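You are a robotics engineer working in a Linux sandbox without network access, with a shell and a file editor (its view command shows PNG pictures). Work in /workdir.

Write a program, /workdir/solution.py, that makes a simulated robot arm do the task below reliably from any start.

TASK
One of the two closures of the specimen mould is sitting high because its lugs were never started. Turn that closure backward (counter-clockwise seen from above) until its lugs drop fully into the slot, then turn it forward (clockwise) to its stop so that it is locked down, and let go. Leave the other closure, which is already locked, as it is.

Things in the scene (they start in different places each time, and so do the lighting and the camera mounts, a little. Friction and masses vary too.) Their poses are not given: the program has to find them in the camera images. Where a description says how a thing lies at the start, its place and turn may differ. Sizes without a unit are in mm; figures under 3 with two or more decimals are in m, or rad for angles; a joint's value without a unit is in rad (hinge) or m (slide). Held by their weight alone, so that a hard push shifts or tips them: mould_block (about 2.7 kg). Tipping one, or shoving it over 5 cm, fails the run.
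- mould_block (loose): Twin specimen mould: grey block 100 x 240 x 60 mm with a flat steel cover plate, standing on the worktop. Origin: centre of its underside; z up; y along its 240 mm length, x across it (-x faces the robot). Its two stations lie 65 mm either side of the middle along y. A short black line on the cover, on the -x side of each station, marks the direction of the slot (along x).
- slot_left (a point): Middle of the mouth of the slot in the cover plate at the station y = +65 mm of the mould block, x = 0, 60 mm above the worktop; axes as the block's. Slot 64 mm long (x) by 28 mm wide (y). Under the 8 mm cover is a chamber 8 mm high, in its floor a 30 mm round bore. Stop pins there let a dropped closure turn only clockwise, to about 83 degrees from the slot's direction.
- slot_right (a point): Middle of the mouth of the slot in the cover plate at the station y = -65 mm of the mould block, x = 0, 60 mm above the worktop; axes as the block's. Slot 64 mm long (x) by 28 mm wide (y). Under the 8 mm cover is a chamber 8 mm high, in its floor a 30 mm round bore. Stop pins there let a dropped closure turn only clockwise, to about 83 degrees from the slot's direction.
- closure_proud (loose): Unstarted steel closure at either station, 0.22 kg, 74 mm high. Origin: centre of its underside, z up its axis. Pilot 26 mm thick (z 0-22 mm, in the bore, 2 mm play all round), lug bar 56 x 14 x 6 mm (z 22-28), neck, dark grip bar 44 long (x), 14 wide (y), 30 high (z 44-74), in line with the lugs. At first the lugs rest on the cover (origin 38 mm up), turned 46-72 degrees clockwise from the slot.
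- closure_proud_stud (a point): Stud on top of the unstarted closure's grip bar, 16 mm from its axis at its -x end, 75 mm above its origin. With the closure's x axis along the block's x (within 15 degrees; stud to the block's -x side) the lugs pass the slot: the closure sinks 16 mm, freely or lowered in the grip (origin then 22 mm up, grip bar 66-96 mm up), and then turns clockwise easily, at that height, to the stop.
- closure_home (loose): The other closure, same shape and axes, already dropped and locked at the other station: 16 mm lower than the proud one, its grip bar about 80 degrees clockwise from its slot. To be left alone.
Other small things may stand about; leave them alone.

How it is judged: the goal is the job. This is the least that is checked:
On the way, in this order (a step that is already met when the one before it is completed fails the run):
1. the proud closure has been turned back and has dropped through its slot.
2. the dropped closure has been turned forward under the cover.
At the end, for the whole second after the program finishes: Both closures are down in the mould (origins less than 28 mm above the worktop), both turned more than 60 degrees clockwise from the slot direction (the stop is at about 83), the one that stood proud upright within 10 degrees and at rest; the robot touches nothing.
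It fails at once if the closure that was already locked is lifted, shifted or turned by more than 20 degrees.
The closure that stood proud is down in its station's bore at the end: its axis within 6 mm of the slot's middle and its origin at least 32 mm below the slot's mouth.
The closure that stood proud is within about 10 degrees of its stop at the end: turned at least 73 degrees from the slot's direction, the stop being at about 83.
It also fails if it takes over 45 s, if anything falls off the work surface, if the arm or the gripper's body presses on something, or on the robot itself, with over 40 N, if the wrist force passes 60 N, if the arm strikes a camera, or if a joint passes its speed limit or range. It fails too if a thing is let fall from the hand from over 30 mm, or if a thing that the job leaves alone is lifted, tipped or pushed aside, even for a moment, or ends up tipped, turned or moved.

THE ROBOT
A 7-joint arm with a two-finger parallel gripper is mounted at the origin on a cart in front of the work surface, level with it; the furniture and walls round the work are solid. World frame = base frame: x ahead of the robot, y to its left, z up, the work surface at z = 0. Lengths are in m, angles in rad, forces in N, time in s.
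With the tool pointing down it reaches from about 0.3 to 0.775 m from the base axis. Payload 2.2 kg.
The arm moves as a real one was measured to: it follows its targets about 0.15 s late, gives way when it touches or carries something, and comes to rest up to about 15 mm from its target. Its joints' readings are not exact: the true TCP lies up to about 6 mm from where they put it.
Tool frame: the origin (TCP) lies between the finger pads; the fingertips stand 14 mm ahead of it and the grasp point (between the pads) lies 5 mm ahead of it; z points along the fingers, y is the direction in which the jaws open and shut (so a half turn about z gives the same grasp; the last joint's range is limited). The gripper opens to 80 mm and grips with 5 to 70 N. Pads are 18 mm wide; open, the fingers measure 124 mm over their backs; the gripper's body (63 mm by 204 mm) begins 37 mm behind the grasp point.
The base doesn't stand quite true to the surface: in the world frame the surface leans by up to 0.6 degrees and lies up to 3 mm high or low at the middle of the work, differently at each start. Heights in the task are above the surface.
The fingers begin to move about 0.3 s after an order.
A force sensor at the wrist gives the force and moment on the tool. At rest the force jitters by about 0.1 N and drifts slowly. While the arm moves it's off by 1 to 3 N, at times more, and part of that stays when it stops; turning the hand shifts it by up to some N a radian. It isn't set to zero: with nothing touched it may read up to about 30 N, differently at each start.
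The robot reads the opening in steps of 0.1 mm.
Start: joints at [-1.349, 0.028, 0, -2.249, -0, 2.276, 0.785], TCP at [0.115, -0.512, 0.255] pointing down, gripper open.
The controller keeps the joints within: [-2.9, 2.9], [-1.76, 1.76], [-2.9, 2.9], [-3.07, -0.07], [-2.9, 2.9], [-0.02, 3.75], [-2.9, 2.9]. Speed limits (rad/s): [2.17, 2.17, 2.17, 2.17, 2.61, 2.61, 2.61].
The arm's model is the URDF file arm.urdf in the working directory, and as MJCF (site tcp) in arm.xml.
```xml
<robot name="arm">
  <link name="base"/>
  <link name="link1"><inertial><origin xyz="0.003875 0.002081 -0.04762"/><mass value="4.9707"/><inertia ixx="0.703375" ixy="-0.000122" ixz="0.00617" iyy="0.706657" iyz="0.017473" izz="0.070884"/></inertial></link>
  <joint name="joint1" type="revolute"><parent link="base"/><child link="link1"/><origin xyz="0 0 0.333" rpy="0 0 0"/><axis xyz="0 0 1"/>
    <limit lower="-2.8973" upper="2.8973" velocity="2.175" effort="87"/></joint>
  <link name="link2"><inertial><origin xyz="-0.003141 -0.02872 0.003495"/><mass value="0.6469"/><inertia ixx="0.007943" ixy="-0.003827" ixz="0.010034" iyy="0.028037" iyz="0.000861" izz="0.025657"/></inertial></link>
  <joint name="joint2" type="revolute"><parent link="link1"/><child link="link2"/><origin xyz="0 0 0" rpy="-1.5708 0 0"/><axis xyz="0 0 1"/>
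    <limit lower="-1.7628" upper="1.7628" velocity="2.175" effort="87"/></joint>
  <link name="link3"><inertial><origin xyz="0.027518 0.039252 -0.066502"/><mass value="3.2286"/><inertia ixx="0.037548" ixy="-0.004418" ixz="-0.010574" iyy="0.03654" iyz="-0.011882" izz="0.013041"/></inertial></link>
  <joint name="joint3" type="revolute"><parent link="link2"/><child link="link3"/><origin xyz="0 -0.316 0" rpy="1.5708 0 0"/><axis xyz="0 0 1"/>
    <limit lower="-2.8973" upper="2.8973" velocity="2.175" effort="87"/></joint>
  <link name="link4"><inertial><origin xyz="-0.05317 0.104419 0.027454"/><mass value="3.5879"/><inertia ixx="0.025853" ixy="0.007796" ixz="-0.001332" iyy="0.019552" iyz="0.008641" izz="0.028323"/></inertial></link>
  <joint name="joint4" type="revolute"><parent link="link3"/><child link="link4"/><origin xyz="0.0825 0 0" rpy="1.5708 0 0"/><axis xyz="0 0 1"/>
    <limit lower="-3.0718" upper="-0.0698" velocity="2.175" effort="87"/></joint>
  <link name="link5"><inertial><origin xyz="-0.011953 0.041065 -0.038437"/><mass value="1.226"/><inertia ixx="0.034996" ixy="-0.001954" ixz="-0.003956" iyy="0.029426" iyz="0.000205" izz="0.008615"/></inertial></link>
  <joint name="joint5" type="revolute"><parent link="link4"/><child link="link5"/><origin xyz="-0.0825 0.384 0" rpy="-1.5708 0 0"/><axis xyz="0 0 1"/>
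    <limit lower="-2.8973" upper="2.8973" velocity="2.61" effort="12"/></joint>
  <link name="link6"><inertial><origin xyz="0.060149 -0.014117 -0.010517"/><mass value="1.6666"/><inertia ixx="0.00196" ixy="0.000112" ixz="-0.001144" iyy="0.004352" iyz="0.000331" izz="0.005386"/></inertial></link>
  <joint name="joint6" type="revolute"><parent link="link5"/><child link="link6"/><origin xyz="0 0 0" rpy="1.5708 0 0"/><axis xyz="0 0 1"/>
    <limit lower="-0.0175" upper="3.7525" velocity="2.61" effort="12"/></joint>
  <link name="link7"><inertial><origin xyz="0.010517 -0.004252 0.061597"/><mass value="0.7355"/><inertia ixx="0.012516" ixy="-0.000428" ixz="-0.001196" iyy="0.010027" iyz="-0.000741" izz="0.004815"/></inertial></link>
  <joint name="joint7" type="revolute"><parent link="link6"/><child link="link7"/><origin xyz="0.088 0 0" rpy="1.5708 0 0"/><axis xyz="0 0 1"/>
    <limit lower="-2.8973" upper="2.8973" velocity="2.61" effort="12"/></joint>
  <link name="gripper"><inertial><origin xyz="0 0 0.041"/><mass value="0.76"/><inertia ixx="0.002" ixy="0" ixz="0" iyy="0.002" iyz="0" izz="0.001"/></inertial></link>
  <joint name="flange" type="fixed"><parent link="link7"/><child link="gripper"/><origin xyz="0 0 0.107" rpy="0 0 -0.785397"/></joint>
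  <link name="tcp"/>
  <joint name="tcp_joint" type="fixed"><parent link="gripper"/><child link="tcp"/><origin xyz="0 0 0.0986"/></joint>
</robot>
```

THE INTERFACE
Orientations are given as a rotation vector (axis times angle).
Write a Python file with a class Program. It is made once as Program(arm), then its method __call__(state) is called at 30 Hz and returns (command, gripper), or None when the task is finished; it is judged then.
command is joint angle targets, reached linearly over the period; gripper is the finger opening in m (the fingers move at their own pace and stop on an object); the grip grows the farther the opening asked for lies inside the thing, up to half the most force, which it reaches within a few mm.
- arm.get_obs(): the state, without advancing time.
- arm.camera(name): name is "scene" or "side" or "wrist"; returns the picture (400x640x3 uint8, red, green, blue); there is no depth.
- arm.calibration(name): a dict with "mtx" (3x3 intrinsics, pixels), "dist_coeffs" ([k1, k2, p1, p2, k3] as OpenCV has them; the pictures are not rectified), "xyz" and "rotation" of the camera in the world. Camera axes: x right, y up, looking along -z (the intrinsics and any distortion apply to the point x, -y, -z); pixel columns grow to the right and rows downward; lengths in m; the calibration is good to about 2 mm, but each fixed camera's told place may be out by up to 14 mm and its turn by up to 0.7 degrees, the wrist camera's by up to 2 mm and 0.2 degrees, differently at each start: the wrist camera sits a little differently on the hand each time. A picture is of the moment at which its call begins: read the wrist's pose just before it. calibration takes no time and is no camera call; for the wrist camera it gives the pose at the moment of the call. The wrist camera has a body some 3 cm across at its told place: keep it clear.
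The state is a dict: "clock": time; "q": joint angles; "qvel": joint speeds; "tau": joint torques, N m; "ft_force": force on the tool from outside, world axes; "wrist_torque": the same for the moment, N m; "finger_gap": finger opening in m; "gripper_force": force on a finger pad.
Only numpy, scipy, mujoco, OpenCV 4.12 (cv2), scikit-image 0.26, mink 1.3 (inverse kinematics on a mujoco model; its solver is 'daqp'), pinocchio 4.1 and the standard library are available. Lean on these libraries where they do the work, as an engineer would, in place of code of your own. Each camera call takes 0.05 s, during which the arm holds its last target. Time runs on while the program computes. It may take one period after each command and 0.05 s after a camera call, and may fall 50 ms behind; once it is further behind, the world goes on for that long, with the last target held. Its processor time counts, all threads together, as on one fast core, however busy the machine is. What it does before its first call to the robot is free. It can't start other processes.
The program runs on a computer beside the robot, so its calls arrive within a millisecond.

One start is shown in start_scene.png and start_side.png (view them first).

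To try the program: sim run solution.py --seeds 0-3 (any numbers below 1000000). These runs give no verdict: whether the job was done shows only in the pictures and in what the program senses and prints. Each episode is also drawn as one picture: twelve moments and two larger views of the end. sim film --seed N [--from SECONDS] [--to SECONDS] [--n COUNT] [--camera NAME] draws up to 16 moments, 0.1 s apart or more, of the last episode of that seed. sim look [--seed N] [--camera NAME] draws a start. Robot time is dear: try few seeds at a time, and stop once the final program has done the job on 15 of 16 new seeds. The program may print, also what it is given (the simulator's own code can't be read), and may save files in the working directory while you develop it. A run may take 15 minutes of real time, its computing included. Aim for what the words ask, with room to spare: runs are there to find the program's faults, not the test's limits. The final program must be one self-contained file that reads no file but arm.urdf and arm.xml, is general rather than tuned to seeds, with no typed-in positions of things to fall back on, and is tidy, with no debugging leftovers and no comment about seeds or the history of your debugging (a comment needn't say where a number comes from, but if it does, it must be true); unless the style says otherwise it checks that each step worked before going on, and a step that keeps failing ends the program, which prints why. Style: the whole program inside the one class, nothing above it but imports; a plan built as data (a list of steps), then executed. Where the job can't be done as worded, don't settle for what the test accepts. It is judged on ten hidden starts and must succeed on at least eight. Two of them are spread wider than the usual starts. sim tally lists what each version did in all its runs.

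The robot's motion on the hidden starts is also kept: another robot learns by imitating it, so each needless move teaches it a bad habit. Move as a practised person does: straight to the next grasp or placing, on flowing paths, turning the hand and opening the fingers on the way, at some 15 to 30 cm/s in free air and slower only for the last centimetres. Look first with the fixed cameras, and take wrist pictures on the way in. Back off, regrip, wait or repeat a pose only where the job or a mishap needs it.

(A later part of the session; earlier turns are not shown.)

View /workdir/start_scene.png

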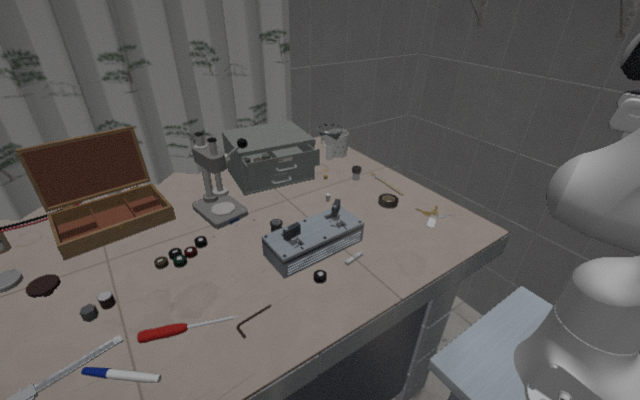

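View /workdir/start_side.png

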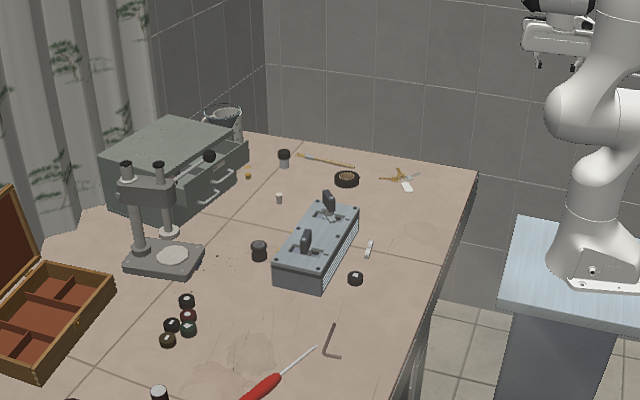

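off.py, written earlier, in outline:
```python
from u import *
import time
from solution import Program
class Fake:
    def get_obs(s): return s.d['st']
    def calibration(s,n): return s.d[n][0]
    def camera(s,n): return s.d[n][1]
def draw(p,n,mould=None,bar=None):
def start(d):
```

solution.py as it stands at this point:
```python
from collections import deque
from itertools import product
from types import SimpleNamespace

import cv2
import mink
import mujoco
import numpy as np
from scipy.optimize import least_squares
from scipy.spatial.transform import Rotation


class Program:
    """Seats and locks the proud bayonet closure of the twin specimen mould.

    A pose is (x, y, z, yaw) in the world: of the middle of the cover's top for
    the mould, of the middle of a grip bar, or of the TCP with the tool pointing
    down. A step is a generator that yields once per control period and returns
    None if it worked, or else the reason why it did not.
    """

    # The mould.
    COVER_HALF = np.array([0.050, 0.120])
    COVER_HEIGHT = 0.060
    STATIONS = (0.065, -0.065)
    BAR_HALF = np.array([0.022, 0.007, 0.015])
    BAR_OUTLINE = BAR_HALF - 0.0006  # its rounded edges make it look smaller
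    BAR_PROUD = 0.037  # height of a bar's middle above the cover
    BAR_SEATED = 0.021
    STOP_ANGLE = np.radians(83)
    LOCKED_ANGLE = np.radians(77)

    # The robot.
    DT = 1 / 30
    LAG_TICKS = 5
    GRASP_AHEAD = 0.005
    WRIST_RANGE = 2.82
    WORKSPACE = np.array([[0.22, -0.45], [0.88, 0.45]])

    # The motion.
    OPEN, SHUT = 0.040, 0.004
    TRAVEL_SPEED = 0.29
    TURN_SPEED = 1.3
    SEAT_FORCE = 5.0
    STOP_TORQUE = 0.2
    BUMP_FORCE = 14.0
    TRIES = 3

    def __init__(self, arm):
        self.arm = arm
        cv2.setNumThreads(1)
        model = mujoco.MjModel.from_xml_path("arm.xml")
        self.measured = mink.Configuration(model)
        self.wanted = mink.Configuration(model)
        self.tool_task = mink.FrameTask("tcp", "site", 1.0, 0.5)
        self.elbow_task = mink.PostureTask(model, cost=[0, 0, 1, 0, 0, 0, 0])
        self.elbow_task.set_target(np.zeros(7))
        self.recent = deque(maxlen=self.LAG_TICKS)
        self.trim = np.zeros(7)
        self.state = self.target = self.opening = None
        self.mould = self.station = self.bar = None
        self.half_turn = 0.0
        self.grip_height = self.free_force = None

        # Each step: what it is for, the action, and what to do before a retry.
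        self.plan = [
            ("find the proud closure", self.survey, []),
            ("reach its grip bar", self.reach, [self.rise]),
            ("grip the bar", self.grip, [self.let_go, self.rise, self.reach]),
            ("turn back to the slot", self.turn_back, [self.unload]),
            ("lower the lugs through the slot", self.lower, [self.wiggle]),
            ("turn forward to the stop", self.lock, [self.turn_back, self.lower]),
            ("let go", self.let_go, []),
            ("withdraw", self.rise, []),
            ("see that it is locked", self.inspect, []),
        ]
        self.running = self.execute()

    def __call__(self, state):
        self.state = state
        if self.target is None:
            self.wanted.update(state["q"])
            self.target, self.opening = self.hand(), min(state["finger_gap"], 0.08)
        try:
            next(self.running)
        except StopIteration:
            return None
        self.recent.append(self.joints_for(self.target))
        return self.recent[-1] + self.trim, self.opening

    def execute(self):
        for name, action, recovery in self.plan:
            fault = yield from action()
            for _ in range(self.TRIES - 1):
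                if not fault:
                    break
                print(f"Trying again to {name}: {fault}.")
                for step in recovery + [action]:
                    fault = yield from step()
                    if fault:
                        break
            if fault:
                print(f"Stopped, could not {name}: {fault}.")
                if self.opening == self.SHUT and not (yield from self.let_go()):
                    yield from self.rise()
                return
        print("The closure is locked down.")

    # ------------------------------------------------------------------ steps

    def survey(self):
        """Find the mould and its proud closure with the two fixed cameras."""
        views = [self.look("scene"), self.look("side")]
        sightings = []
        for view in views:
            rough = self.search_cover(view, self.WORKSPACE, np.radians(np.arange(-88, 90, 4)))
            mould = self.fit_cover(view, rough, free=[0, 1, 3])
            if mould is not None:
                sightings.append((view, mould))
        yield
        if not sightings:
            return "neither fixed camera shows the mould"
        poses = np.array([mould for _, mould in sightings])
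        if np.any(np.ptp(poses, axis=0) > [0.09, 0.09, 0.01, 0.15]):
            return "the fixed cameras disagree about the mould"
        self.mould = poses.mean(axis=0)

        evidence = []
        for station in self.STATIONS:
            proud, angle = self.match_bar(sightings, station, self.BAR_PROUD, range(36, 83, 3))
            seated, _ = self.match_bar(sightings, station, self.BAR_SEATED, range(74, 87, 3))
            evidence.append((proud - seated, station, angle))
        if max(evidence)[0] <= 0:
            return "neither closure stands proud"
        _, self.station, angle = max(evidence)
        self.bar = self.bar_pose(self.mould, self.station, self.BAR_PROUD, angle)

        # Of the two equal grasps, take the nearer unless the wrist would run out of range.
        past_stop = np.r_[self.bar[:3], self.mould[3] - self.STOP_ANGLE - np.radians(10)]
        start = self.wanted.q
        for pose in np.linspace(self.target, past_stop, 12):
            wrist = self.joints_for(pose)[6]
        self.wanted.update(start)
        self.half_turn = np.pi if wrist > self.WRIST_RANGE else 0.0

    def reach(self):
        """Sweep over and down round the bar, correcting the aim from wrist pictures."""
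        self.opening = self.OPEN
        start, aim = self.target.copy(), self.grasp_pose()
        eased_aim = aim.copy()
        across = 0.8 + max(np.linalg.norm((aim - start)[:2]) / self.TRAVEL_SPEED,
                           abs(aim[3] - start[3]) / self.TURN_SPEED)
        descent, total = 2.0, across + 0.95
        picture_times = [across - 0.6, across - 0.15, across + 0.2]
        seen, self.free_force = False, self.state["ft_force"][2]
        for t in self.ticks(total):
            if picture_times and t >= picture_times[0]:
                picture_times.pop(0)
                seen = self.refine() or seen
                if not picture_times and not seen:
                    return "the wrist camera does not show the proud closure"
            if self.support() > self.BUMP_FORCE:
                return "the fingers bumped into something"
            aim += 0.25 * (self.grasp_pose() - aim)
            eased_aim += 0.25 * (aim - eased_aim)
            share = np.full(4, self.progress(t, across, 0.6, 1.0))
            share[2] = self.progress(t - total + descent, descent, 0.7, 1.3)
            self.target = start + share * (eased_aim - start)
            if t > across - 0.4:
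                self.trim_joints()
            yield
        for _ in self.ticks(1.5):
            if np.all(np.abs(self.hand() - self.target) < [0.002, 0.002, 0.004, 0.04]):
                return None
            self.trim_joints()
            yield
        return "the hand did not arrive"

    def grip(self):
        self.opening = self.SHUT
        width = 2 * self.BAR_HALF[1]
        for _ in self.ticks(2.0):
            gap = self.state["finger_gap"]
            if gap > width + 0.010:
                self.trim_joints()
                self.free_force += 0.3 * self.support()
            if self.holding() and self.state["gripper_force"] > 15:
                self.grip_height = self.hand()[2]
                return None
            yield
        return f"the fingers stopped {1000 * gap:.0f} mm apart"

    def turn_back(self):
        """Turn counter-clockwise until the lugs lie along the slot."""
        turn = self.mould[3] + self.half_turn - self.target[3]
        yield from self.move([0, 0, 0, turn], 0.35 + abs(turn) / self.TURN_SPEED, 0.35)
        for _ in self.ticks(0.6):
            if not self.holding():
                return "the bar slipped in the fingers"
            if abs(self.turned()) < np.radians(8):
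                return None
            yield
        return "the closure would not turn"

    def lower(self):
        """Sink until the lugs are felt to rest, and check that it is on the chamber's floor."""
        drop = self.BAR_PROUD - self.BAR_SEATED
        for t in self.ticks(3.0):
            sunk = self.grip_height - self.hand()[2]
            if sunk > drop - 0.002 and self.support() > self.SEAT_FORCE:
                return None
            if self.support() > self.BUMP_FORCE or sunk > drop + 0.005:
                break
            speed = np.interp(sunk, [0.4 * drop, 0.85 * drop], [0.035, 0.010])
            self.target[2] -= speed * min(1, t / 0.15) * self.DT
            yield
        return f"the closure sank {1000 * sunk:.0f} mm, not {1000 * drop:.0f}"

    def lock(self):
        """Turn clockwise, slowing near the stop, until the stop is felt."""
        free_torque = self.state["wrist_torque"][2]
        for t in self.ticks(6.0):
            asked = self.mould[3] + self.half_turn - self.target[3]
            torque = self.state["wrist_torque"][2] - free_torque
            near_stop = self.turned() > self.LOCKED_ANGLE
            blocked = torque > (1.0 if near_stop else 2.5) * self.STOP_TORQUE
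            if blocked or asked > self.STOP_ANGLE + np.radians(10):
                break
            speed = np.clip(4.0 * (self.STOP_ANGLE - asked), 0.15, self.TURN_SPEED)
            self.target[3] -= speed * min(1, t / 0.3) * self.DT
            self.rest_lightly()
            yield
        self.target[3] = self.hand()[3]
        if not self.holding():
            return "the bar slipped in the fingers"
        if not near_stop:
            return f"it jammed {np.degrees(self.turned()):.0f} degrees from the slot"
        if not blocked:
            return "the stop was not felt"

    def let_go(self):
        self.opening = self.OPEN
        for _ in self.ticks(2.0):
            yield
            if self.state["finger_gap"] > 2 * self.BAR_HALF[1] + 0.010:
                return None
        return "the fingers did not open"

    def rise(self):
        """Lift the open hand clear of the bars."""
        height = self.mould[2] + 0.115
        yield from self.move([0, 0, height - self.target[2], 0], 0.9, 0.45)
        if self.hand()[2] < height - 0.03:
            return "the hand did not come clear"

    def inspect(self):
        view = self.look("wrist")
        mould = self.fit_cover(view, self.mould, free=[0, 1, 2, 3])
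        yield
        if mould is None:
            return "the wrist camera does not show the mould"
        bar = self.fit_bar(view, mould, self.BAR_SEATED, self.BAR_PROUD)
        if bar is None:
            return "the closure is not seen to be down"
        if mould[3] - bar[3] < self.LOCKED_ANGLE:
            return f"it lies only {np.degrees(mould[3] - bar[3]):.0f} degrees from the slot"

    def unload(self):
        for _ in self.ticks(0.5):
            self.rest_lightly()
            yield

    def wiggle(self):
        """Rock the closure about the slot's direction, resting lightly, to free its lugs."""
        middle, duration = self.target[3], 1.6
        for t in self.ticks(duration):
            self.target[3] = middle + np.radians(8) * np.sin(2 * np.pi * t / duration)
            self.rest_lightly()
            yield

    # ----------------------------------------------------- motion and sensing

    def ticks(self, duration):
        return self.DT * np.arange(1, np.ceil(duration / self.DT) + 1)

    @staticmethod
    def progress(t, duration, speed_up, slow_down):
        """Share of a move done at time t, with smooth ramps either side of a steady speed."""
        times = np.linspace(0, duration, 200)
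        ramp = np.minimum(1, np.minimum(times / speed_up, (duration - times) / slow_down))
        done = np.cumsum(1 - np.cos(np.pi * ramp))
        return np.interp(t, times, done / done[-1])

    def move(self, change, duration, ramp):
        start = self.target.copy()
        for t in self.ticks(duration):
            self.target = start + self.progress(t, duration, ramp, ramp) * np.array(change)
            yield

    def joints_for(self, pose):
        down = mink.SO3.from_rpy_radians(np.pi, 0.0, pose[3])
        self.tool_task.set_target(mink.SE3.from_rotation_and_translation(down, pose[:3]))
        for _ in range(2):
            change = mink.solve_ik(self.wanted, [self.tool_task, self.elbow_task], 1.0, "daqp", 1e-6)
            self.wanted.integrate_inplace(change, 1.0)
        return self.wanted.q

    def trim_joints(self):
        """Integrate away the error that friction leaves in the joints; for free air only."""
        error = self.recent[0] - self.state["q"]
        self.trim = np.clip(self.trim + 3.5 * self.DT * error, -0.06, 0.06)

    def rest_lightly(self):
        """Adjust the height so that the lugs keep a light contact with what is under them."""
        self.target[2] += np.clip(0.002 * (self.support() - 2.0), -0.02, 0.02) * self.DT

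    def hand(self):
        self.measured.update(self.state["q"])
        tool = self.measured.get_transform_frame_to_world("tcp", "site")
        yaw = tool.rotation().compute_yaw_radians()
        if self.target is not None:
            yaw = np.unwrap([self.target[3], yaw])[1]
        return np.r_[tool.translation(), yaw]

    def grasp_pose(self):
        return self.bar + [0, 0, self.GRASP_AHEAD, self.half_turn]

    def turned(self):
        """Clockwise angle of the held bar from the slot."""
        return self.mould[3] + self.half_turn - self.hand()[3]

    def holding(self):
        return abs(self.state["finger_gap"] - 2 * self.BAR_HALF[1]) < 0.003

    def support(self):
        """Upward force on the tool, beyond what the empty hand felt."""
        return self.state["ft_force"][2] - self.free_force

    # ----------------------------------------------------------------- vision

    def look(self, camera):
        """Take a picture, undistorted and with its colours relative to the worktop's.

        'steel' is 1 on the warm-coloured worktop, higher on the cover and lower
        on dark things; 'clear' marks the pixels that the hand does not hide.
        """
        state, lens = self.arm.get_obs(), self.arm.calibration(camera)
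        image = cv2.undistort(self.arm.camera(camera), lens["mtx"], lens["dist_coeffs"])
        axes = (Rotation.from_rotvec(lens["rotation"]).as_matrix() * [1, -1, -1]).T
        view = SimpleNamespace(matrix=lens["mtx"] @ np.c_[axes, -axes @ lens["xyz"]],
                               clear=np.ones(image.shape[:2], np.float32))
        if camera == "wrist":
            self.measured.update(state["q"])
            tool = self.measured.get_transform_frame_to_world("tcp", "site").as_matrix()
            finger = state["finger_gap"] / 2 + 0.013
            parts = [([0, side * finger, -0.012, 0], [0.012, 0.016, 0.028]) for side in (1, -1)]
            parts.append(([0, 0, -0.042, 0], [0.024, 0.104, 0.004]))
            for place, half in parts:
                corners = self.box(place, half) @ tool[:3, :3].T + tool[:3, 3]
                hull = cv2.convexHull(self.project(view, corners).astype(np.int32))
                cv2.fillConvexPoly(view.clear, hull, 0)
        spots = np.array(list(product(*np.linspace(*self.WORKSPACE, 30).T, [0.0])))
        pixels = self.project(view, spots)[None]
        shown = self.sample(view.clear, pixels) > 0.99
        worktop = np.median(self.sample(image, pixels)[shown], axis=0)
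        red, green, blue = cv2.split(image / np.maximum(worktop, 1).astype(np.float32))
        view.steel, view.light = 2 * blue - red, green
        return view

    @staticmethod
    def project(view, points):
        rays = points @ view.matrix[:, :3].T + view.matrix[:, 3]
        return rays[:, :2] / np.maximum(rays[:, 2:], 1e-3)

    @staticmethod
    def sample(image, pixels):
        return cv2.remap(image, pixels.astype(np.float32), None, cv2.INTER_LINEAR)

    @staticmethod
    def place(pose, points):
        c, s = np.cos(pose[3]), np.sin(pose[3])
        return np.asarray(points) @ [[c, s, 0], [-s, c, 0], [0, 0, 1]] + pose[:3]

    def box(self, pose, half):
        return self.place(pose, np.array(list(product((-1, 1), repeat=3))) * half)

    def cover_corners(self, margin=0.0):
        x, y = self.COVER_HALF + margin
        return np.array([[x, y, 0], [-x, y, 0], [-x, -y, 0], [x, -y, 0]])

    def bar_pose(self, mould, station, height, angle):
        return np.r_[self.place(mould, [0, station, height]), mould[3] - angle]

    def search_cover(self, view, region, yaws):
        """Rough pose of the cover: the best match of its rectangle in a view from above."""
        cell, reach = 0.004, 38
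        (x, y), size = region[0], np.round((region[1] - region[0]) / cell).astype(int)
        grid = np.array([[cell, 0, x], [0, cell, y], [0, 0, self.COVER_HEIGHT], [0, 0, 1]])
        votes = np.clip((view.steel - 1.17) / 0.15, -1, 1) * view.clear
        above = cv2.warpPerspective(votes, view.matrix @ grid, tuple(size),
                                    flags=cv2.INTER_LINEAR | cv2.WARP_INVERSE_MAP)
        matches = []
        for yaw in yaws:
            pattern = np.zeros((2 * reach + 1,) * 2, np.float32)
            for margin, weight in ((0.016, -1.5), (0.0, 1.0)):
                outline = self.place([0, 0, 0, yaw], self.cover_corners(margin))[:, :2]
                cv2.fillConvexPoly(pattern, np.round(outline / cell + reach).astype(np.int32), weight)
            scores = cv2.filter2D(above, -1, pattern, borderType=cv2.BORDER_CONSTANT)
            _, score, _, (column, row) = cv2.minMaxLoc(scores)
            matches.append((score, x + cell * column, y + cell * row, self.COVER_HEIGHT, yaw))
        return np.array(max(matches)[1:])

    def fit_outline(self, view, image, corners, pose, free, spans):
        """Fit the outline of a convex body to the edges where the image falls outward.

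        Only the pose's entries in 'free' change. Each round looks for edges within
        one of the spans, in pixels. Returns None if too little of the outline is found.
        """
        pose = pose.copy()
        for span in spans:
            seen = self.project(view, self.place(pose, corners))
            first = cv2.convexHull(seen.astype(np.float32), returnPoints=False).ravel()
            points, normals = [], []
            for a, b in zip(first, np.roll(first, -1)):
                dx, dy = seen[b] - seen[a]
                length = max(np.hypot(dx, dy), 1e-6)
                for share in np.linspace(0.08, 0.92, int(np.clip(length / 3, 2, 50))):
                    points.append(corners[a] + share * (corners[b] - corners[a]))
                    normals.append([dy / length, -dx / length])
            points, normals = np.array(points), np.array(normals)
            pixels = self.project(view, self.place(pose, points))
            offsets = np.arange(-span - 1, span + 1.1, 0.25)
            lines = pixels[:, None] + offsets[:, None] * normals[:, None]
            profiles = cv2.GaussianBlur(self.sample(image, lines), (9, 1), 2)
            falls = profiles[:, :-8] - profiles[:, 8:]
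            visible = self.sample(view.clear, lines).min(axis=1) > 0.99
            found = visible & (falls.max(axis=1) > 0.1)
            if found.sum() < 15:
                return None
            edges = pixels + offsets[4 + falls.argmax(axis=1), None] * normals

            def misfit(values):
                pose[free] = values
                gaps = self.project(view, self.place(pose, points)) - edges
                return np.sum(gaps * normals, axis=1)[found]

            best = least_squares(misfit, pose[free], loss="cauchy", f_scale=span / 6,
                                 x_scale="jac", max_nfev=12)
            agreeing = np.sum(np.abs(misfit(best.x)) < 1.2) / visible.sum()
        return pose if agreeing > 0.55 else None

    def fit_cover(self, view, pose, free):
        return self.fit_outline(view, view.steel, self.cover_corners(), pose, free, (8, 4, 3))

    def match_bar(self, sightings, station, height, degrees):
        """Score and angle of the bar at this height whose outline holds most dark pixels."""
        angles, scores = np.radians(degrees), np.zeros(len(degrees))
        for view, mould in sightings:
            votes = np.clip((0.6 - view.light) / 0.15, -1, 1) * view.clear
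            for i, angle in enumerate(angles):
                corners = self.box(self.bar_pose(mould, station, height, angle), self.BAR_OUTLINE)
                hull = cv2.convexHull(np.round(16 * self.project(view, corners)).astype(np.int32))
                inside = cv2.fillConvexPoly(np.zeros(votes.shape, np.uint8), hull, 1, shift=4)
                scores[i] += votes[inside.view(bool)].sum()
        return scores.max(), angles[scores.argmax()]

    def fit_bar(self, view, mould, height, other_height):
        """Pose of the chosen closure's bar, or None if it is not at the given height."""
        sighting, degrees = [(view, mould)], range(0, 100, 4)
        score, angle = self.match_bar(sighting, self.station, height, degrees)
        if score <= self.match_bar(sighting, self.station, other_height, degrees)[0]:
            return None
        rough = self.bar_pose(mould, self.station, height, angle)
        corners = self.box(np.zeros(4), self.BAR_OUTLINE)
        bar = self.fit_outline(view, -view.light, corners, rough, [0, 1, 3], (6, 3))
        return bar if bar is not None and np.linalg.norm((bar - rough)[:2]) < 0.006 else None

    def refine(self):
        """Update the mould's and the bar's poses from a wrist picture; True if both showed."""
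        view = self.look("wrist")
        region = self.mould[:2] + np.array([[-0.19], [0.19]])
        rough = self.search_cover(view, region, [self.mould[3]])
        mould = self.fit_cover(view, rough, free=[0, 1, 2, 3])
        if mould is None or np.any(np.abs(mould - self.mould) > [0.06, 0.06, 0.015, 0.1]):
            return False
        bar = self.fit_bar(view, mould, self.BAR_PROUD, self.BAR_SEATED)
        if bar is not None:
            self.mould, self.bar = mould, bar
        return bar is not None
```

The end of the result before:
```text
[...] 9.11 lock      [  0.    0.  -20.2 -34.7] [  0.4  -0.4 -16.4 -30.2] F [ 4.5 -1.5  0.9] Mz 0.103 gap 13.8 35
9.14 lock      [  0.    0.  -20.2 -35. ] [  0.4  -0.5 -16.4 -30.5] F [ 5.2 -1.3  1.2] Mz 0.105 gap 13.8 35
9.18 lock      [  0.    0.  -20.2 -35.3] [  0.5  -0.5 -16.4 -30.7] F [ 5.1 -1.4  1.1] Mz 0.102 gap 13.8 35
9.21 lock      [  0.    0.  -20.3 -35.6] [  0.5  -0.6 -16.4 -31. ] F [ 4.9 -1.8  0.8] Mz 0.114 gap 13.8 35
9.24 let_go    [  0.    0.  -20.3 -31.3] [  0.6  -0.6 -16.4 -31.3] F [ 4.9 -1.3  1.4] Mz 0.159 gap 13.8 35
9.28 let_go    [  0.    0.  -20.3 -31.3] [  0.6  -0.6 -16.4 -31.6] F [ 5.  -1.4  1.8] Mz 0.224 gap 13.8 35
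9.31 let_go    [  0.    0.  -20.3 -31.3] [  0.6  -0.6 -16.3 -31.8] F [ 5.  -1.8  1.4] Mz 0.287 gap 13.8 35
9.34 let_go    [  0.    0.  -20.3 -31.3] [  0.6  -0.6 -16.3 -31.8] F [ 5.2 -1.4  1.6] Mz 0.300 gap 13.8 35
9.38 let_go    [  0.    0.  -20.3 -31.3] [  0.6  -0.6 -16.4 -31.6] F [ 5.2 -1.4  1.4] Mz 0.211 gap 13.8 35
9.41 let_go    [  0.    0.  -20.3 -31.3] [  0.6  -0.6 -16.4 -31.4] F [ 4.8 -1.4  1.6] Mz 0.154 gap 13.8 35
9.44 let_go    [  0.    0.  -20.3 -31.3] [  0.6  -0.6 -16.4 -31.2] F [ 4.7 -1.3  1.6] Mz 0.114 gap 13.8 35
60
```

```bash
cd /workdir; cat > surv.py <<'E'
from off import *
d=pickle.load(open('data/start_290083.pkl','rb')); p=start(d); I=[]
for s in range(10,40):
    S=[]
    for n in('scene','side'):
        d[n]=(d[n][0],cv2.imread(f'looks/{s}_{n}.png')[...,::-1].copy())
        v=p.look(n); r=p.search_cover(v,p.WORKSPACE,np.radians(np.arange(-88,90,4))); m=p.fit_cover(v,r,[0,1,3]); S.append((n,v,m,r))
    si=[(v,m) for n,v,m,r in S if m is not None]
    ev=lambda si:[(p.match_bar(si,k,p.BAR_PROUD,range(36,83,3))[0]-p.match_bar(si,k,p.BAR_SEATED,range(74,87,3))[0],k,p.match_bar(si,k,p.BAR_PROUD,range(36,83,3))[1]) for k in p.STATIONS]
    e=max(ev(si))
    st=[np.median(p.sample(v.steel,p.project(v,p.place(r,[[x,y,0] for x in(-.03,0,.03) for y in(-.02,0,.02,.1)]))[None])).round(2) for n,v,m,r in S]
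    print(s,[None if m is None else m[[0,1,3]].round(2).tolist() for n,v,m,r in S],[[int(x[0]) for x in ev([k])] for k in si],round(np.degrees(e[2])),np.array(st))
    for n,v,m,r in S:
        m=r if m is None else m; im=draw(p,n,m,p.bar_pose(m,e[1],p.BAR_PROUD,e[2])); c=p.project(v,m[None,:3])[0]
        I.append(cv2.getRectSubPix(im,(150,130),tuple(c)))
sheet(I,10)
E
python surv.py
```

View /workdir/m.png

```text
10 [[0.51, 0.06, -0.36], [0.53, 0.1, -0.25]] [[-94, 42], [-46, 26]] 69 [1.33 1.41]
11 [[0.54, -0.03, -0.41], [0.56, 0.01, -0.33]] [[114, -20], [46, -94]] 66 [1.43 1.47]
12 [[0.47, 0.08, -0.22], [0.45, 0.11, -0.21]] [[-112, 80], [-145, 29]] 63 [1.39 1.52]
13 [[0.56, 0.02, -0.22], [0.54, 0.05, -0.15]] [[-93, 68], [-125, 50]] 63 [1.44 1.52]
14 [[0.57, 0.16, 0.11], [0.6, 0.19, 0.2]] [[103, -21], [94, -76]] 57 [1.31 1.44]
15 [[0.47, 0.19, -0.38], [0.45, 0.23, -0.26]] [[116, -108], [116, -149]] 57 [1.42 1.52]
16 [[0.56, 0.09, -0.18], None] [[-55, 52]] 42 [1.36 1.45]
17 [[0.5, 0.1, -0.16], [0.54, 0.11, -0.07]] [[123, -112], [116, -86]] 54 [1.28 1.42]
18 [[0.5, 0.11, -0.32], [0.54, 0.12, -0.25]] [[92, -40], [102, -140]] 54 [1.34 1.48]
19 [[0.46, 0.17, -0.36], [0.48, 0.19, -0.29]] [[153, -112], [135, -100]] 54 [1.34 1.42]
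20 [[0.56, -0.05, -0.07], [0.57, -0.03, 0.01]] [[77, -14], [64, -64]] 48 [1.47 1.6 ]
21 [[0.51, -0.01, -0.37], [0.53, 0.06, -0.24]] [[69, -69], [38, -89]] 63 [1.24 1.33]
22 [[0.55, 0.03, -0.03], [0.58, 0.08, 0.08]] [[74, -13], [88, -87]] 54 [1.43 1.54]
23 [[0.58, 0.14, -0.34], [0.58, 0.2, -0.26]] [[-103, 113], [-175, 114]] 63 [1.37 1.47]
24 [[0.45, 0.06, -0.07], [0.48, 0.09, 0.02]] [[-109, 8], [-108, 49]] 69 [1.38 1.51]
25 [[0.38, 0.01, -0.21], [0.46, -0.02, -0.06]] [[7, 40], [-90, 87]] 63 [1.33 1.43]
26 [[0.53, -0.01, 0.07], [0.54, 0.01, 0.1]] [[68, -24], [58, -76]] 69 [1.33 1.4 ]
27 [[0.5, 0.13, -0.18], [0.5, 0.15, -0.13]] [[-132, 54], [-134, 81]] 63 [1.4  1.54]
28 [[0.45, 0.11, -0.31], [0.47, 0.12, -0.32]] [[-116, 49], [-176, 63]] 45 [1.35 1.53]
29 [[0.45, 0.14, -0.16], [0.48, 0.13, -0.16]] [[12, 43], [-121, 80]] 60 [1.49 1.62]
30 [[0.42, 0.03, -0.02], [0.42, 0.06, 0.04]] [[111, 17], [75, -87]] 72 [1.41 1.59]
31 [[0.59, 0.03, -0.16], [0.61, 0.11, -0.05]] [[-44, 53], [-102, -26]] 66 [1.36 1.53]
32 [[0.47, -0.0, -0.18], [0.5, -0.03, -0.08]] [[65, -34], [45, -68]] 57 [1.24 1.29]
33 [[0.45, 0.15, -0.2], [0.46, 0.18, -0.15]] [[-104, 23], [-151, 48]] 57 [1.21 1.28]
34 [[0.44, 0.01, -0.01], [0.48, 0.03, 0.1]] [[73, -45], [72, -69]] 48 [1.31 1.37]
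35 [[0.43, 0.13, 0.24], [0.4, 0.15, 0.25]] [[114, -61], [148, -119]] 51 [1.29 1.4 ]
36 [[0.55, 0.02, -0.13], [0.54, 0.02, -0.08]] [[-105, 63], [-118, 60]] 48 [1.41 1.52]
37 [[0.45, 0.06, -0.0], [0.45, 0.11, 0.08]] [[-73, 4], [-95, -45]] 78 [1.28 1.35]
38 [[0.47, -0.01, 0.05], [0.5, -0.01, 0.09]] [[50, -54], [76, -67]] 60 [1.32 1.4 ]
39 [[0.44, 0.04, -0.15], [0.44, 0.06, -0.11]] [[117, -3], [72, -88]] 66 [1.41 1.55]
```

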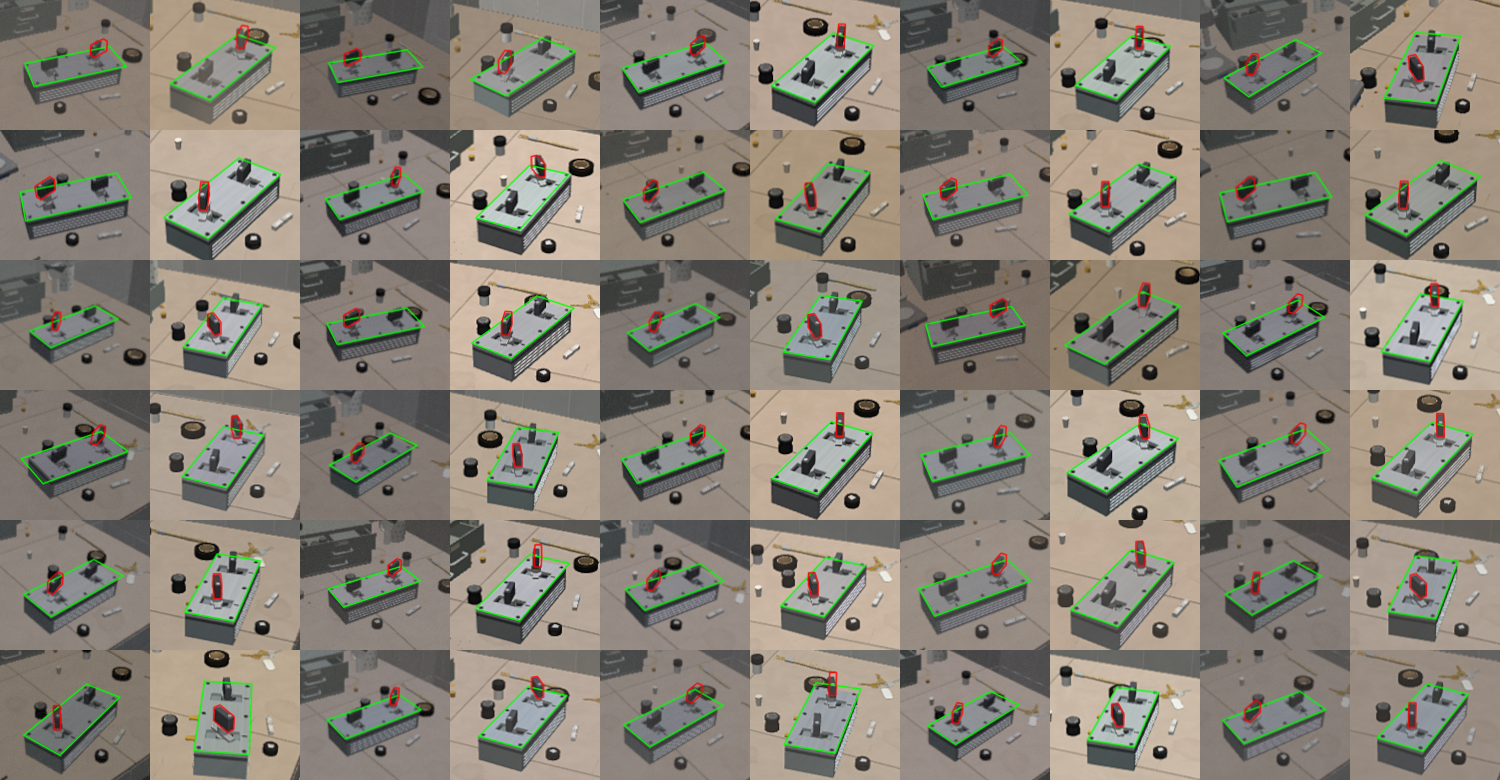

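```bash
cd /workdir; python - <<'E'
s=open('solution.py').read()
def rep(a,b):
    global s
    assert s.count(a)==1,(s.count(a),a); s=s.replace(a,b)
def between(a,b,new):
    global s
    i=s.index(a); j=s.index(b,i); s=s[:i]+new+s[j:]
# vision
rep("view.steel, view.light = 2 * blue - red, green","view.light, view.cool, view.steel = green, blue - red, 3 * blue - 2 * red")
rep("""        'steel' is 1 on the warm-coloured worktop, higher on the cover and lower
        on dark things; 'clear' marks the pixels that the hand does not hide.
""","""        On the warm-coloured worktop 'light' is 1 and 'cool' is 0. 'steel' mixes the
        two so that the cover stands out from both the worktop and the dark block.
        'clear' marks the pixels that the hand does not hide.
""")
rep("votes = np.clip((view.steel - 1.17) / 0.15, -1, 1) * view.clear","likeness = np.minimum(view.cool - 0.12, view.light - 0.65)\n        votes = np.clip(likeness / 0.08, -1, 1) * view.clear")
rep('''        if max(evidence)[0] <= 0:
            return "neither closure stands proud"
''','')
rep("[0.09, 0.09, 0.01, 0.15]","[0.10, 0.10, 0.01, 0.2]")
between("        evidence = []\n","    def reach(self)","        self.choose_closure(sightings)\n\n")
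rep('''    def unload(self):
''','''    def reconsider(self):
        """Find the mould and its proud closure afresh with the wrist camera."""
        view = self.look("wrist")
        mould = self.find_cover(view, free=[0, 1, 2, 3])
        yield
        if mould is None:
            return "the wrist camera does not show the mould"
        self.mould = mould
        self.choose_closure([(view, mould)])

    def unload(self):
        """Ease off the vertical force on the lugs."""
''')
between("            rough = self.search_cover(view, self.WORKSPACE","            if mould is not None:","            mould = self.find_cover(view, free=[0, 1, 3])\n")
rep('''    def match_bar(''','''    def find_cover(self, view, free):
        rough = self.search_cover(view, self.WORKSPACE, np.radians(np.arange(-88, 90, 4)))
        return self.fit_cover(view, rough, free)

    def match_bar(''')
between("    def fit_bar(","        corners = self.box(np.zeros(4)",'''    def choose_closure(self, sightings):
        """Pick the station whose bar looks the more proud, and the grasp for it."""
        evidence = []
        for station in self.STATIONS:
            proud, angle = self.match_bar(sightings, station, self.BAR_PROUD, range(36, 83, 3))
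            seated, _ = self.match_bar(sightings, station, self.BAR_SEATED, range(74, 87, 3))
            evidence.append((proud - seated, station, angle))
        _, self.station, angle = max(evidence)
        self.bar = self.bar_pose(self.mould, self.station, self.BAR_PROUD, angle)
        self.half_turn = 0.0 if self.wrist_reaches_stop() else np.pi

    def fit_bar(self, view, mould):
        """Pose of the chosen closure's bar, or None if it is not at the expected height."""
        matches = {height: self.match_bar([(view, mould)], self.station, height, range(0, 100, 4))
                   for height in (self.BAR_PROUD, self.BAR_SEATED)}
        if max(matches, key=matches.get) != self.bar_height:
            return None
        rough = self.bar_pose(mould, self.station, self.bar_height, matches[self.bar_height][1])
''')
rep("self.fit_bar(view, mould, self.BAR_PROUD, self.BAR_SEATED)","self.fit_bar(view, mould)")
rep("        self.half_turn = 0.0\n","        self.bar_height = self.BAR_PROUD\n        self.half_turn = 0.0\n")
rep('''    def trim_joints(''','''    def wrist_reaches_stop(self):
        """Whether the last joint can turn past the stop with the tool's x along the bar's."""
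        past_stop = np.r_[self.bar[:3], self.mould[3] - self.STOP_ANGLE - self.OVERTURN]
        start = self.wanted.q
        path = [self.joints_for(pose) for pose in np.linspace(self.target, past_stop, 12)]
        self.wanted.update(start)
        return path[-1][6] < self.WRIST_RANGE

    def trim_joints(''')
rep("    BUMP_FORCE =","    OVERTURN = np.radians(10)\n    BUMP_FORCE =")
rep("STOP_TORQUE = 0.2","STOP_TORQUE, JAM_TORQUE = 0.14, 0.55")
rep("OPEN, SHUT = 0.040, 0.004","OPEN, SHUT = 0.050, 0.004")
rep("SEAT_FORCE = 5.0","SEAT_FORCE = 3.0")
# reach: hand over to the grip as soon as the fingers straddle the bar
between("            if t > across - 0.4:","    def turn_back(",'''            if t > across - 0.1:
                self.trim_joints()
            yield
            # The fingers answer late, so the grip is ordered during the last millimetres.
            miss = np.abs(self.hand() - self.grasp_pose())
            if not picture_times and np.all(miss < [0.004, 0.004, 0.009, 0.06]):
                return None
        return "the hand did not arrive"

    def grip(self):
        """Close the fingers while the hand settles on the grasp."""
        self.opening = self.SHUT
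        for _ in self.ticks(2.0):
            gap = self.state["finger_gap"]
            if gap > 2 * self.BAR_HALF[1] + 0.010:
                self.target += 0.25 * (self.grasp_pose() - self.target)
                self.trim_joints()
                self.free_force += 0.3 * self.support()
            if self.holding() and self.state["gripper_force"] > 15:
                self.seat_height = self.hand()[2] - (self.bar_height - self.BAR_SEATED)
                return None
            yield
        return f"the fingers stopped {1000 * gap:.0f} mm apart"

''')
rep("for t in self.ticks(total):","for t in self.ticks(total + 1.5):")
rep("self.grip_height = self.free_force","self.seat_height = self.free_force")
between("        drop = self.BAR_PROUD","        self.target[3] = self.hand()[3]",'''        for t in self.ticks(3.0):
            to_go = self.hand()[2] - self.seat_height
            if to_go < 0.002 and self.support() > self.SEAT_FORCE:
                self.bar_height = self.BAR_SEATED
                return None
            if self.support() > self.BUMP_FORCE or to_go < -0.005:
                break
            speed = np.interp(self.target[2] - self.seat_height, [0.002, 0.008], [0.013, 0.035])
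            self.target[2] -= speed * min(1, t / 0.15) * self.DT
            yield
        return f"the closure stopped {1000 * to_go:.0f} mm from its seat"

    def lock(self):
        """Turn clockwise, slowing near the stop, until the torque jumps above the friction."""
        first_torque = friction = self.state["wrist_torque"][2]
        for t in self.ticks(6.0):
            asked = self.mould[3] + self.half_turn - self.target[3]
            torque = self.state["wrist_torque"][2]
            near_stop = self.turned() > self.LOCKED_ANGLE
            if near_stop:
                blocked = torque - friction > self.STOP_TORQUE
            else:
                blocked = torque - first_torque > self.JAM_TORQUE
                friction += 0.3 * (torque - friction)
            if blocked or asked > self.STOP_ANGLE + self.OVERTURN:
                break
            speed = np.clip(0.17 + 4.0 * (self.STOP_ANGLE - asked), 0.17, self.TURN_SPEED)
            self.target[3] -= speed * min(1, t / 0.3) * self.DT
            self.rest_lightly()
            yield
''')
between("        height = self.mould[2] + 0.115","    def reconsider(",'''        height = self.mould[2] + 0.115
        for _ in self.move([0, 0, height - self.target[2], 0], 1.0, 0.5):
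            self.trim *= 0.85
            yield
        if self.hand()[2] < height - 0.03:
            return "the hand did not come clear"

    def inspect(self):
        seen = self.refine()
        yield
        if not seen:
            return "the closure is not seen to be down"
        angle = self.mould[3] - self.bar[3]
        if angle < self.LOCKED_ANGLE:
            return f"it lies only {np.degrees(angle):.0f} degrees from the slot"

''')
rep('''self.inspect, []),''','''self.inspect,
             [self.reach, self.grip, self.lock, self.let_go, self.rise]),''')
rep("self.reach, [self.rise])","self.reach, [self.rise, self.reconsider])")
open('solution.py','w').write(s)
s=open('tail.txt').read()
rep("fit_bar(s,v,m,h,o):","fit_bar(s,v,m):"); rep("b=Base.fit_bar(s,v,m,h,o)","b=Base.fit_bar(s,v,m); h=s.bar_height")
open('tail.txt','w').write(s)
E
python off.py; sed -i 's/v.steel/v.cool/' surv.py; python surv.py; cat solution.py tail.txt > dev.py; sim run dev.py --seeds 31-33
```

```text
None [0.4372 0.1832 0.06   0.2671] -0.065 [ 0.4544  0.1205  0.097  -0.8324] 0.0 0.3582512979999999
None [ 0.5699  0.1111  0.06   -0.3058] -0.065 [ 0.5503  0.0492  0.097  -1.1959] 0.0 0.3469873769999998
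False [ 0.5699  0.1111  0.06   -0.3058] [ 0.5503  0.0492  0.097  -1.1959] [ 0.      0.      0.     -0.8901] 0.03064782300000024
False [ 0.5699  0.1111  0.06   -0.3058] [ 0.5503  0.0492  0.097  -1.1959] [ 0.      0.      0.     -0.8901] 0.04292710600000005
True [ 0.5816  0.1024  0.0659 -0.2657] [ 0.5637  0.0399  0.1029 -1.1901] [-0.0008  0.0003  0.     -0.9244] 0.04566884999999976
True [ 0.5835  0.1023  0.0653 -0.2672] [ 0.5656  0.0401  0.1023 -1.1843] [-0.0007  0.0005  0.     -0.9171] 0.04757547899999981
True [ 0.5825  0.104   0.0658 -0.265 ] [ 0.5644  0.0415  0.1028 -1.1831] [-0.0011  0.0003  0.     -0.918 ] 0.04957192999999993
True [ 0.5808  0.1028  0.0662 -0.2659] [ 0.5632  0.0397  0.1032 -1.1861] [-0.0005 -0.0004  0.     -0.9203] 0.05784296099999997
True [ 0.5805  0.1028  0.0658 -0.2658] [ 0.5628  0.04    0.1028 -1.1816] [-0.0006 -0.0002  0.     -0.9158] 0.05546267099999991
True [ 0.5829  0.1044  0.0662 -0.2634] [ 0.5649  0.0417  0.1032 -1.1857] [-0.0011  0.0001  0.     -0.9223] 0.05205248100000004
10 [[0.51, 0.06, -0.36], [0.53, 0.1, -0.25]] [[-93, 41], [-50, 24]] 69 [0.21 0.26]
11 [[0.54, -0.03, -0.41], [0.56, 0.01, -0.33]] [[118, -24], [44, -92]] 60 [0.21 0.24]
12 [[0.47, 0.08, -0.22], [0.45, 0.11, -0.21]] [[-112, 77], [-145, 28]] 63 [0.19 0.28]
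13 [[0.56, 0.02, -0.22], [0.54, 0.05, -0.15]] [[-93, 67], [-127, 50]] 66 [0.21 0.27]
14 [[0.57, 0.16, 0.11], [0.6, 0.19, 0.2]] [[109, -16], [91, -77]] 57 [0.19 0.28]
15 [[0.47, 0.19, -0.38], [0.45, 0.23, -0.26]] [[114, -108], [116, -149]] 57 [0.21 0.27]
16 [[0.56, 0.09, -0.18], [0.59, 0.09, -0.07]] [[-55, 53], [-119, 59]] 51 [0.2  0.26]
17 [[0.5, 0.1, -0.16], [0.54, 0.11, -0.07]] [[121, -115], [118, -89]] 54 [0.2  0.27]
18 [[0.5, 0.11, -0.31], [0.54, 0.12, -0.25]] [[95, -45], [100, -138]] 54 [0.2  0.29]
19 [[0.46, 0.17, -0.36], [0.48, 0.19, -0.29]] [[149, -109], [135, -100]] 54 [0.18 0.23]
20 [[0.56, -0.05, -0.06], [0.57, -0.03, 0.01]] [[82, -10], [65, -66]] 48 [0.23 0.3 ]
21 [[0.51, -0.01, -0.37], [0.53, 0.06, -0.24]] [[71, -68], [36, -89]] 60 [0.18 0.24]
22 [[0.55, 0.03, -0.03], [0.58, 0.08, 0.08]] [[74, -12], [88, -87]] 54 [0.21 0.29]
23 [[0.58, 0.14, -0.34], [0.58, 0.2, -0.26]] [[-103, 119], [-177, 114]] 57 [0.21 0.26]
24 [[0.45, 0.06, -0.07], [0.48, 0.09, 0.02]] [[-104, 9], [-109, 47]] 69 [0.19 0.27]
25 [[0.38, 0.01, -0.21], [0.46, -0.02, -0.06]] [[11, 39], [-91, 87]] 63 [0.2  0.25]
26 [[0.53, -0.01, 0.07], [0.54, 0.01, 0.1]] [[71, -23], [57, -76]] 69 [0.21 0.27]
27 [[0.5, 0.13, -0.18], [0.5, 0.15, -0.13]] [[-130, 56], [-134, 83]] 63 [0.22 0.3 ]
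28 [[0.45, 0.11, -0.32], [0.47, 0.12, -0.32]] [[-117, 48], [-176, 64]] 51 [0.17 0.28]
29 [[0.45, 0.16, -0.16], [0.48, 0.13, -0.16]] [[-54, 80], [-125, 83]] 60 [0.24 0.32]
30 [[0.42, 0.03, -0.02], [0.42, 0.06, 0.04]] [[111, 19], [73, -89]] 72 [0.19 0.27]
31 [[0.59, 0.03, -0.17], [0.61, 0.11, -0.05]] [[-45, 57], [-104, -28]] 66 [0.17 0.25]
32 [[0.47, -0.0, -0.18], [0.5, -0.03, -0.08]] [[65, -39], [44, -68]] 57 [0.15 0.2 ]
33 [[0.45, 0.15, -0.2], [0.46, 0.18, -0.15]] [[-102, 23], [-153, 51]] 57 [0.14 0.2 ]
34 [[0.44, 0.01, -0.01], [0.48, 0.03, 0.1]] [[74, -45], [72, -67]] 51 [0.19 0.24]
35 [[0.43, 0.13, 0.24], [0.4, 0.15, 0.25]] [[115, -68], [149, -120]] 54 [0.2  0.26]
36 [[0.55, 0.02, -0.13], [0.54, 0.02, -0.08]] [[-102, 63], [-122, 59]] 48 [0.24 0.31]
37 [[0.45, 0.06, -0.0], [0.45, 0.11, 0.08]] [[-71, 3], [-96, -43]] 81 [0.18 0.25]
38 [[0.47, -0.01, 0.05], [0.5, -0.01, 0.09]] [[49, -54], [75, -67]] 60 [0.18 0.24]
39 [[0.44, 0.04, -0.15], [0.44, 0.06, -0.11]] [[107, -6], [70, -88]] 66 [0.21 0.3 ]
seed 31: ran (11.68 s, 0.15 s of it while the program computed)
  peaks (forces smoothed over 0.04 s; joint_speed as a share of its limit): {'wrist_N': 3.83, 'joint_speed': 0.5}
  printed:
    0.28 survey None [ 0.1155 -0.5121  0.253  -1.349 ] turned 76.5 (array([ 0.6206,  0.0676,  0.06  , -0.0144]), -0.065, array([ 0.6196,  0.0026,  0.097 , -1.0616]), 0.0)
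       mould [0.6164 0.0704 0.065  0.0073] bar [ -1.1   0.3   0.  -67.2]
       mould [0.6179 0.0713 0.0642 0.0037] bar [ -1.1   0.8   0.  -66.3]
       mould [0.6176 0.0724 0.0645 0.0048] bar [ -1.2   0.7   0.  -66. ]
    4.33 reach None [ 0.6178  0.0079  0.1142 -1.1541] turned 66.4 
    5.07 grip None [ 0.6179  0.0079  0.1065 -1.154 ] turned 66.4 
    6.33 turn_back None [ 0.6173  0.008   0.1045 -0.074 ] turned 4.5 
    7.00 lower None [ 0.6172  0.0084  0.0906 -0.0214] turned 1.5 
    8.83 lock None [ 0.6181  0.0084  0.0906 -1.4502] turned 83.4 
    9.30 let_go None [ 0.6176  0.0085  0.0893 -1.4608] turned 84.0 
    10.30 rise None [ 0.621   0.0086  0.1767 -1.461 ] turned 84.0 
       mould [0.6177 0.072  0.0647 0.0064] bar [ -1.    0.4   0.  -82.5]
    10.38 inspect None [ 0.6206  0.0085  0.1771 -1.461 ] turned 84.1 
    The closure is locked down.
    log 480414
seed 32: ran (12.15 s, 0.15 s of it while the program computed)
  peaks (forces smoothed over 0.04 s; joint_speed as a share of its limit): {'wrist_N': 8.82, 'joint_speed': 0.5}
  printed:
    0.28 survey None [ 0.1155 -0.5121  0.2529 -1.3491] turned 71.4 (array([ 0.5183, -0.0049,  0.06  , -0.1026]), 0.065, array([ 0.5249,  0.0598,  0.097 , -1.0974]), 0.0)
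       mould [ 0.5243 -0.0095  0.0658 -0.0851] bar None
       mould [ 0.5242 -0.0096  0.0638 -0.0864] bar [ -0.8   0.7   0.  -54.2]
       mould [ 0.5238 -0.0091  0.0644 -0.0861] bar [ -1.1   0.4   0.  -53.7]
    4.27 reach None [ 0.5295  0.0565  0.1136 -1.0352] turned 54.4 
    5.00 grip None [ 0.5296  0.0562  0.106  -1.0172] turned 53.3 
    6.10 turn_back None [ 0.5291  0.0561  0.1047 -0.1413] turned 3.2 
    7.27 lower None [ 0.5289  0.056   0.0898 -0.088 ] turned 0.1 
    9.30 lock None [ 0.5296  0.0559  0.09   -1.5501] turned 83.9 
    9.77 let_go None [ 0.5299  0.056   0.0901 -1.5486] turned 83.8 
    10.77 rise None [ 0.5324  0.0563  0.176  -1.5487] turned 83.8 
       mould [ 0.5246 -0.0104  0.0662 -0.0933] bar [ -0.8   1.3   0.  -82.3]
    10.85 inspect None [ 0.5319  0.0563  0.177  -1.5488] turned 83.4 
    The closure is locked down.
    log 230268
seed 33: ran (12.22 s, 0.15 s of it while the program computed)
  peaks (forces smoothed over 0.04 s; joint_speed as a share of its limit): {'wrist_N': 12.63, 'joint_speed': 0.5}
  printed:
    0.28 survey None [ 0.1155 -0.5121  0.253  -1.349 ] turned 68.4 (array([ 0.4533,  0.1759,  0.06  , -0.1545]), -0.065, array([ 0.4433,  0.1117,  0.097 , -1.2017]), 0.0)
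       mould [ 0.4678  0.1704  0.0615 -0.1261] bar [ -0.2   1.5   0.  -57.6]
       mould [ 0.4684  0.1714  0.0606 -0.1271] bar [ -0.4   0.9   0.  -57.2]
    4.27 reach None [ 0.4607  0.1084  0.1108 -1.1333] turned 57.6 
    5.00 grip None [ 0.4613  0.1082  0.1016 -1.1231] turned 57.1 
    6.13 turn_back None [ 0.4614  0.1078  0.1016 -0.1857] turned 3.4 
    7.33 lower None [ 0.4603  0.1077  0.0854 -0.1257] turned -0.1 
    9.37 lock None [ 0.4597  0.1081  0.0856 -1.5847] turned 83.5 
    9.83 let_go None [ 0.4614  0.1085  0.0866 -1.578 ] turned 83.1 
    10.83 rise None [ 0.464   0.1093  0.1721 -1.5782] turned 83.1 
       mould [ 0.4682  0.1711  0.0621 -0.1185] bar [ -0.6   1.7   0.  -82.2]
    10.92 inspect None [ 0.4635  0.1092  0.1734 -1.5782] turned 83.6 
    The closure is locked down.
    log 406734
seed 31 drawn, picture: /workdir/pics/film_7_31.png
seed 32 drawn, picture: /workdir/pics/film_7_32.png
seed 33 drawn, picture: /workdir/pics/film_7_33.png
3 run
```

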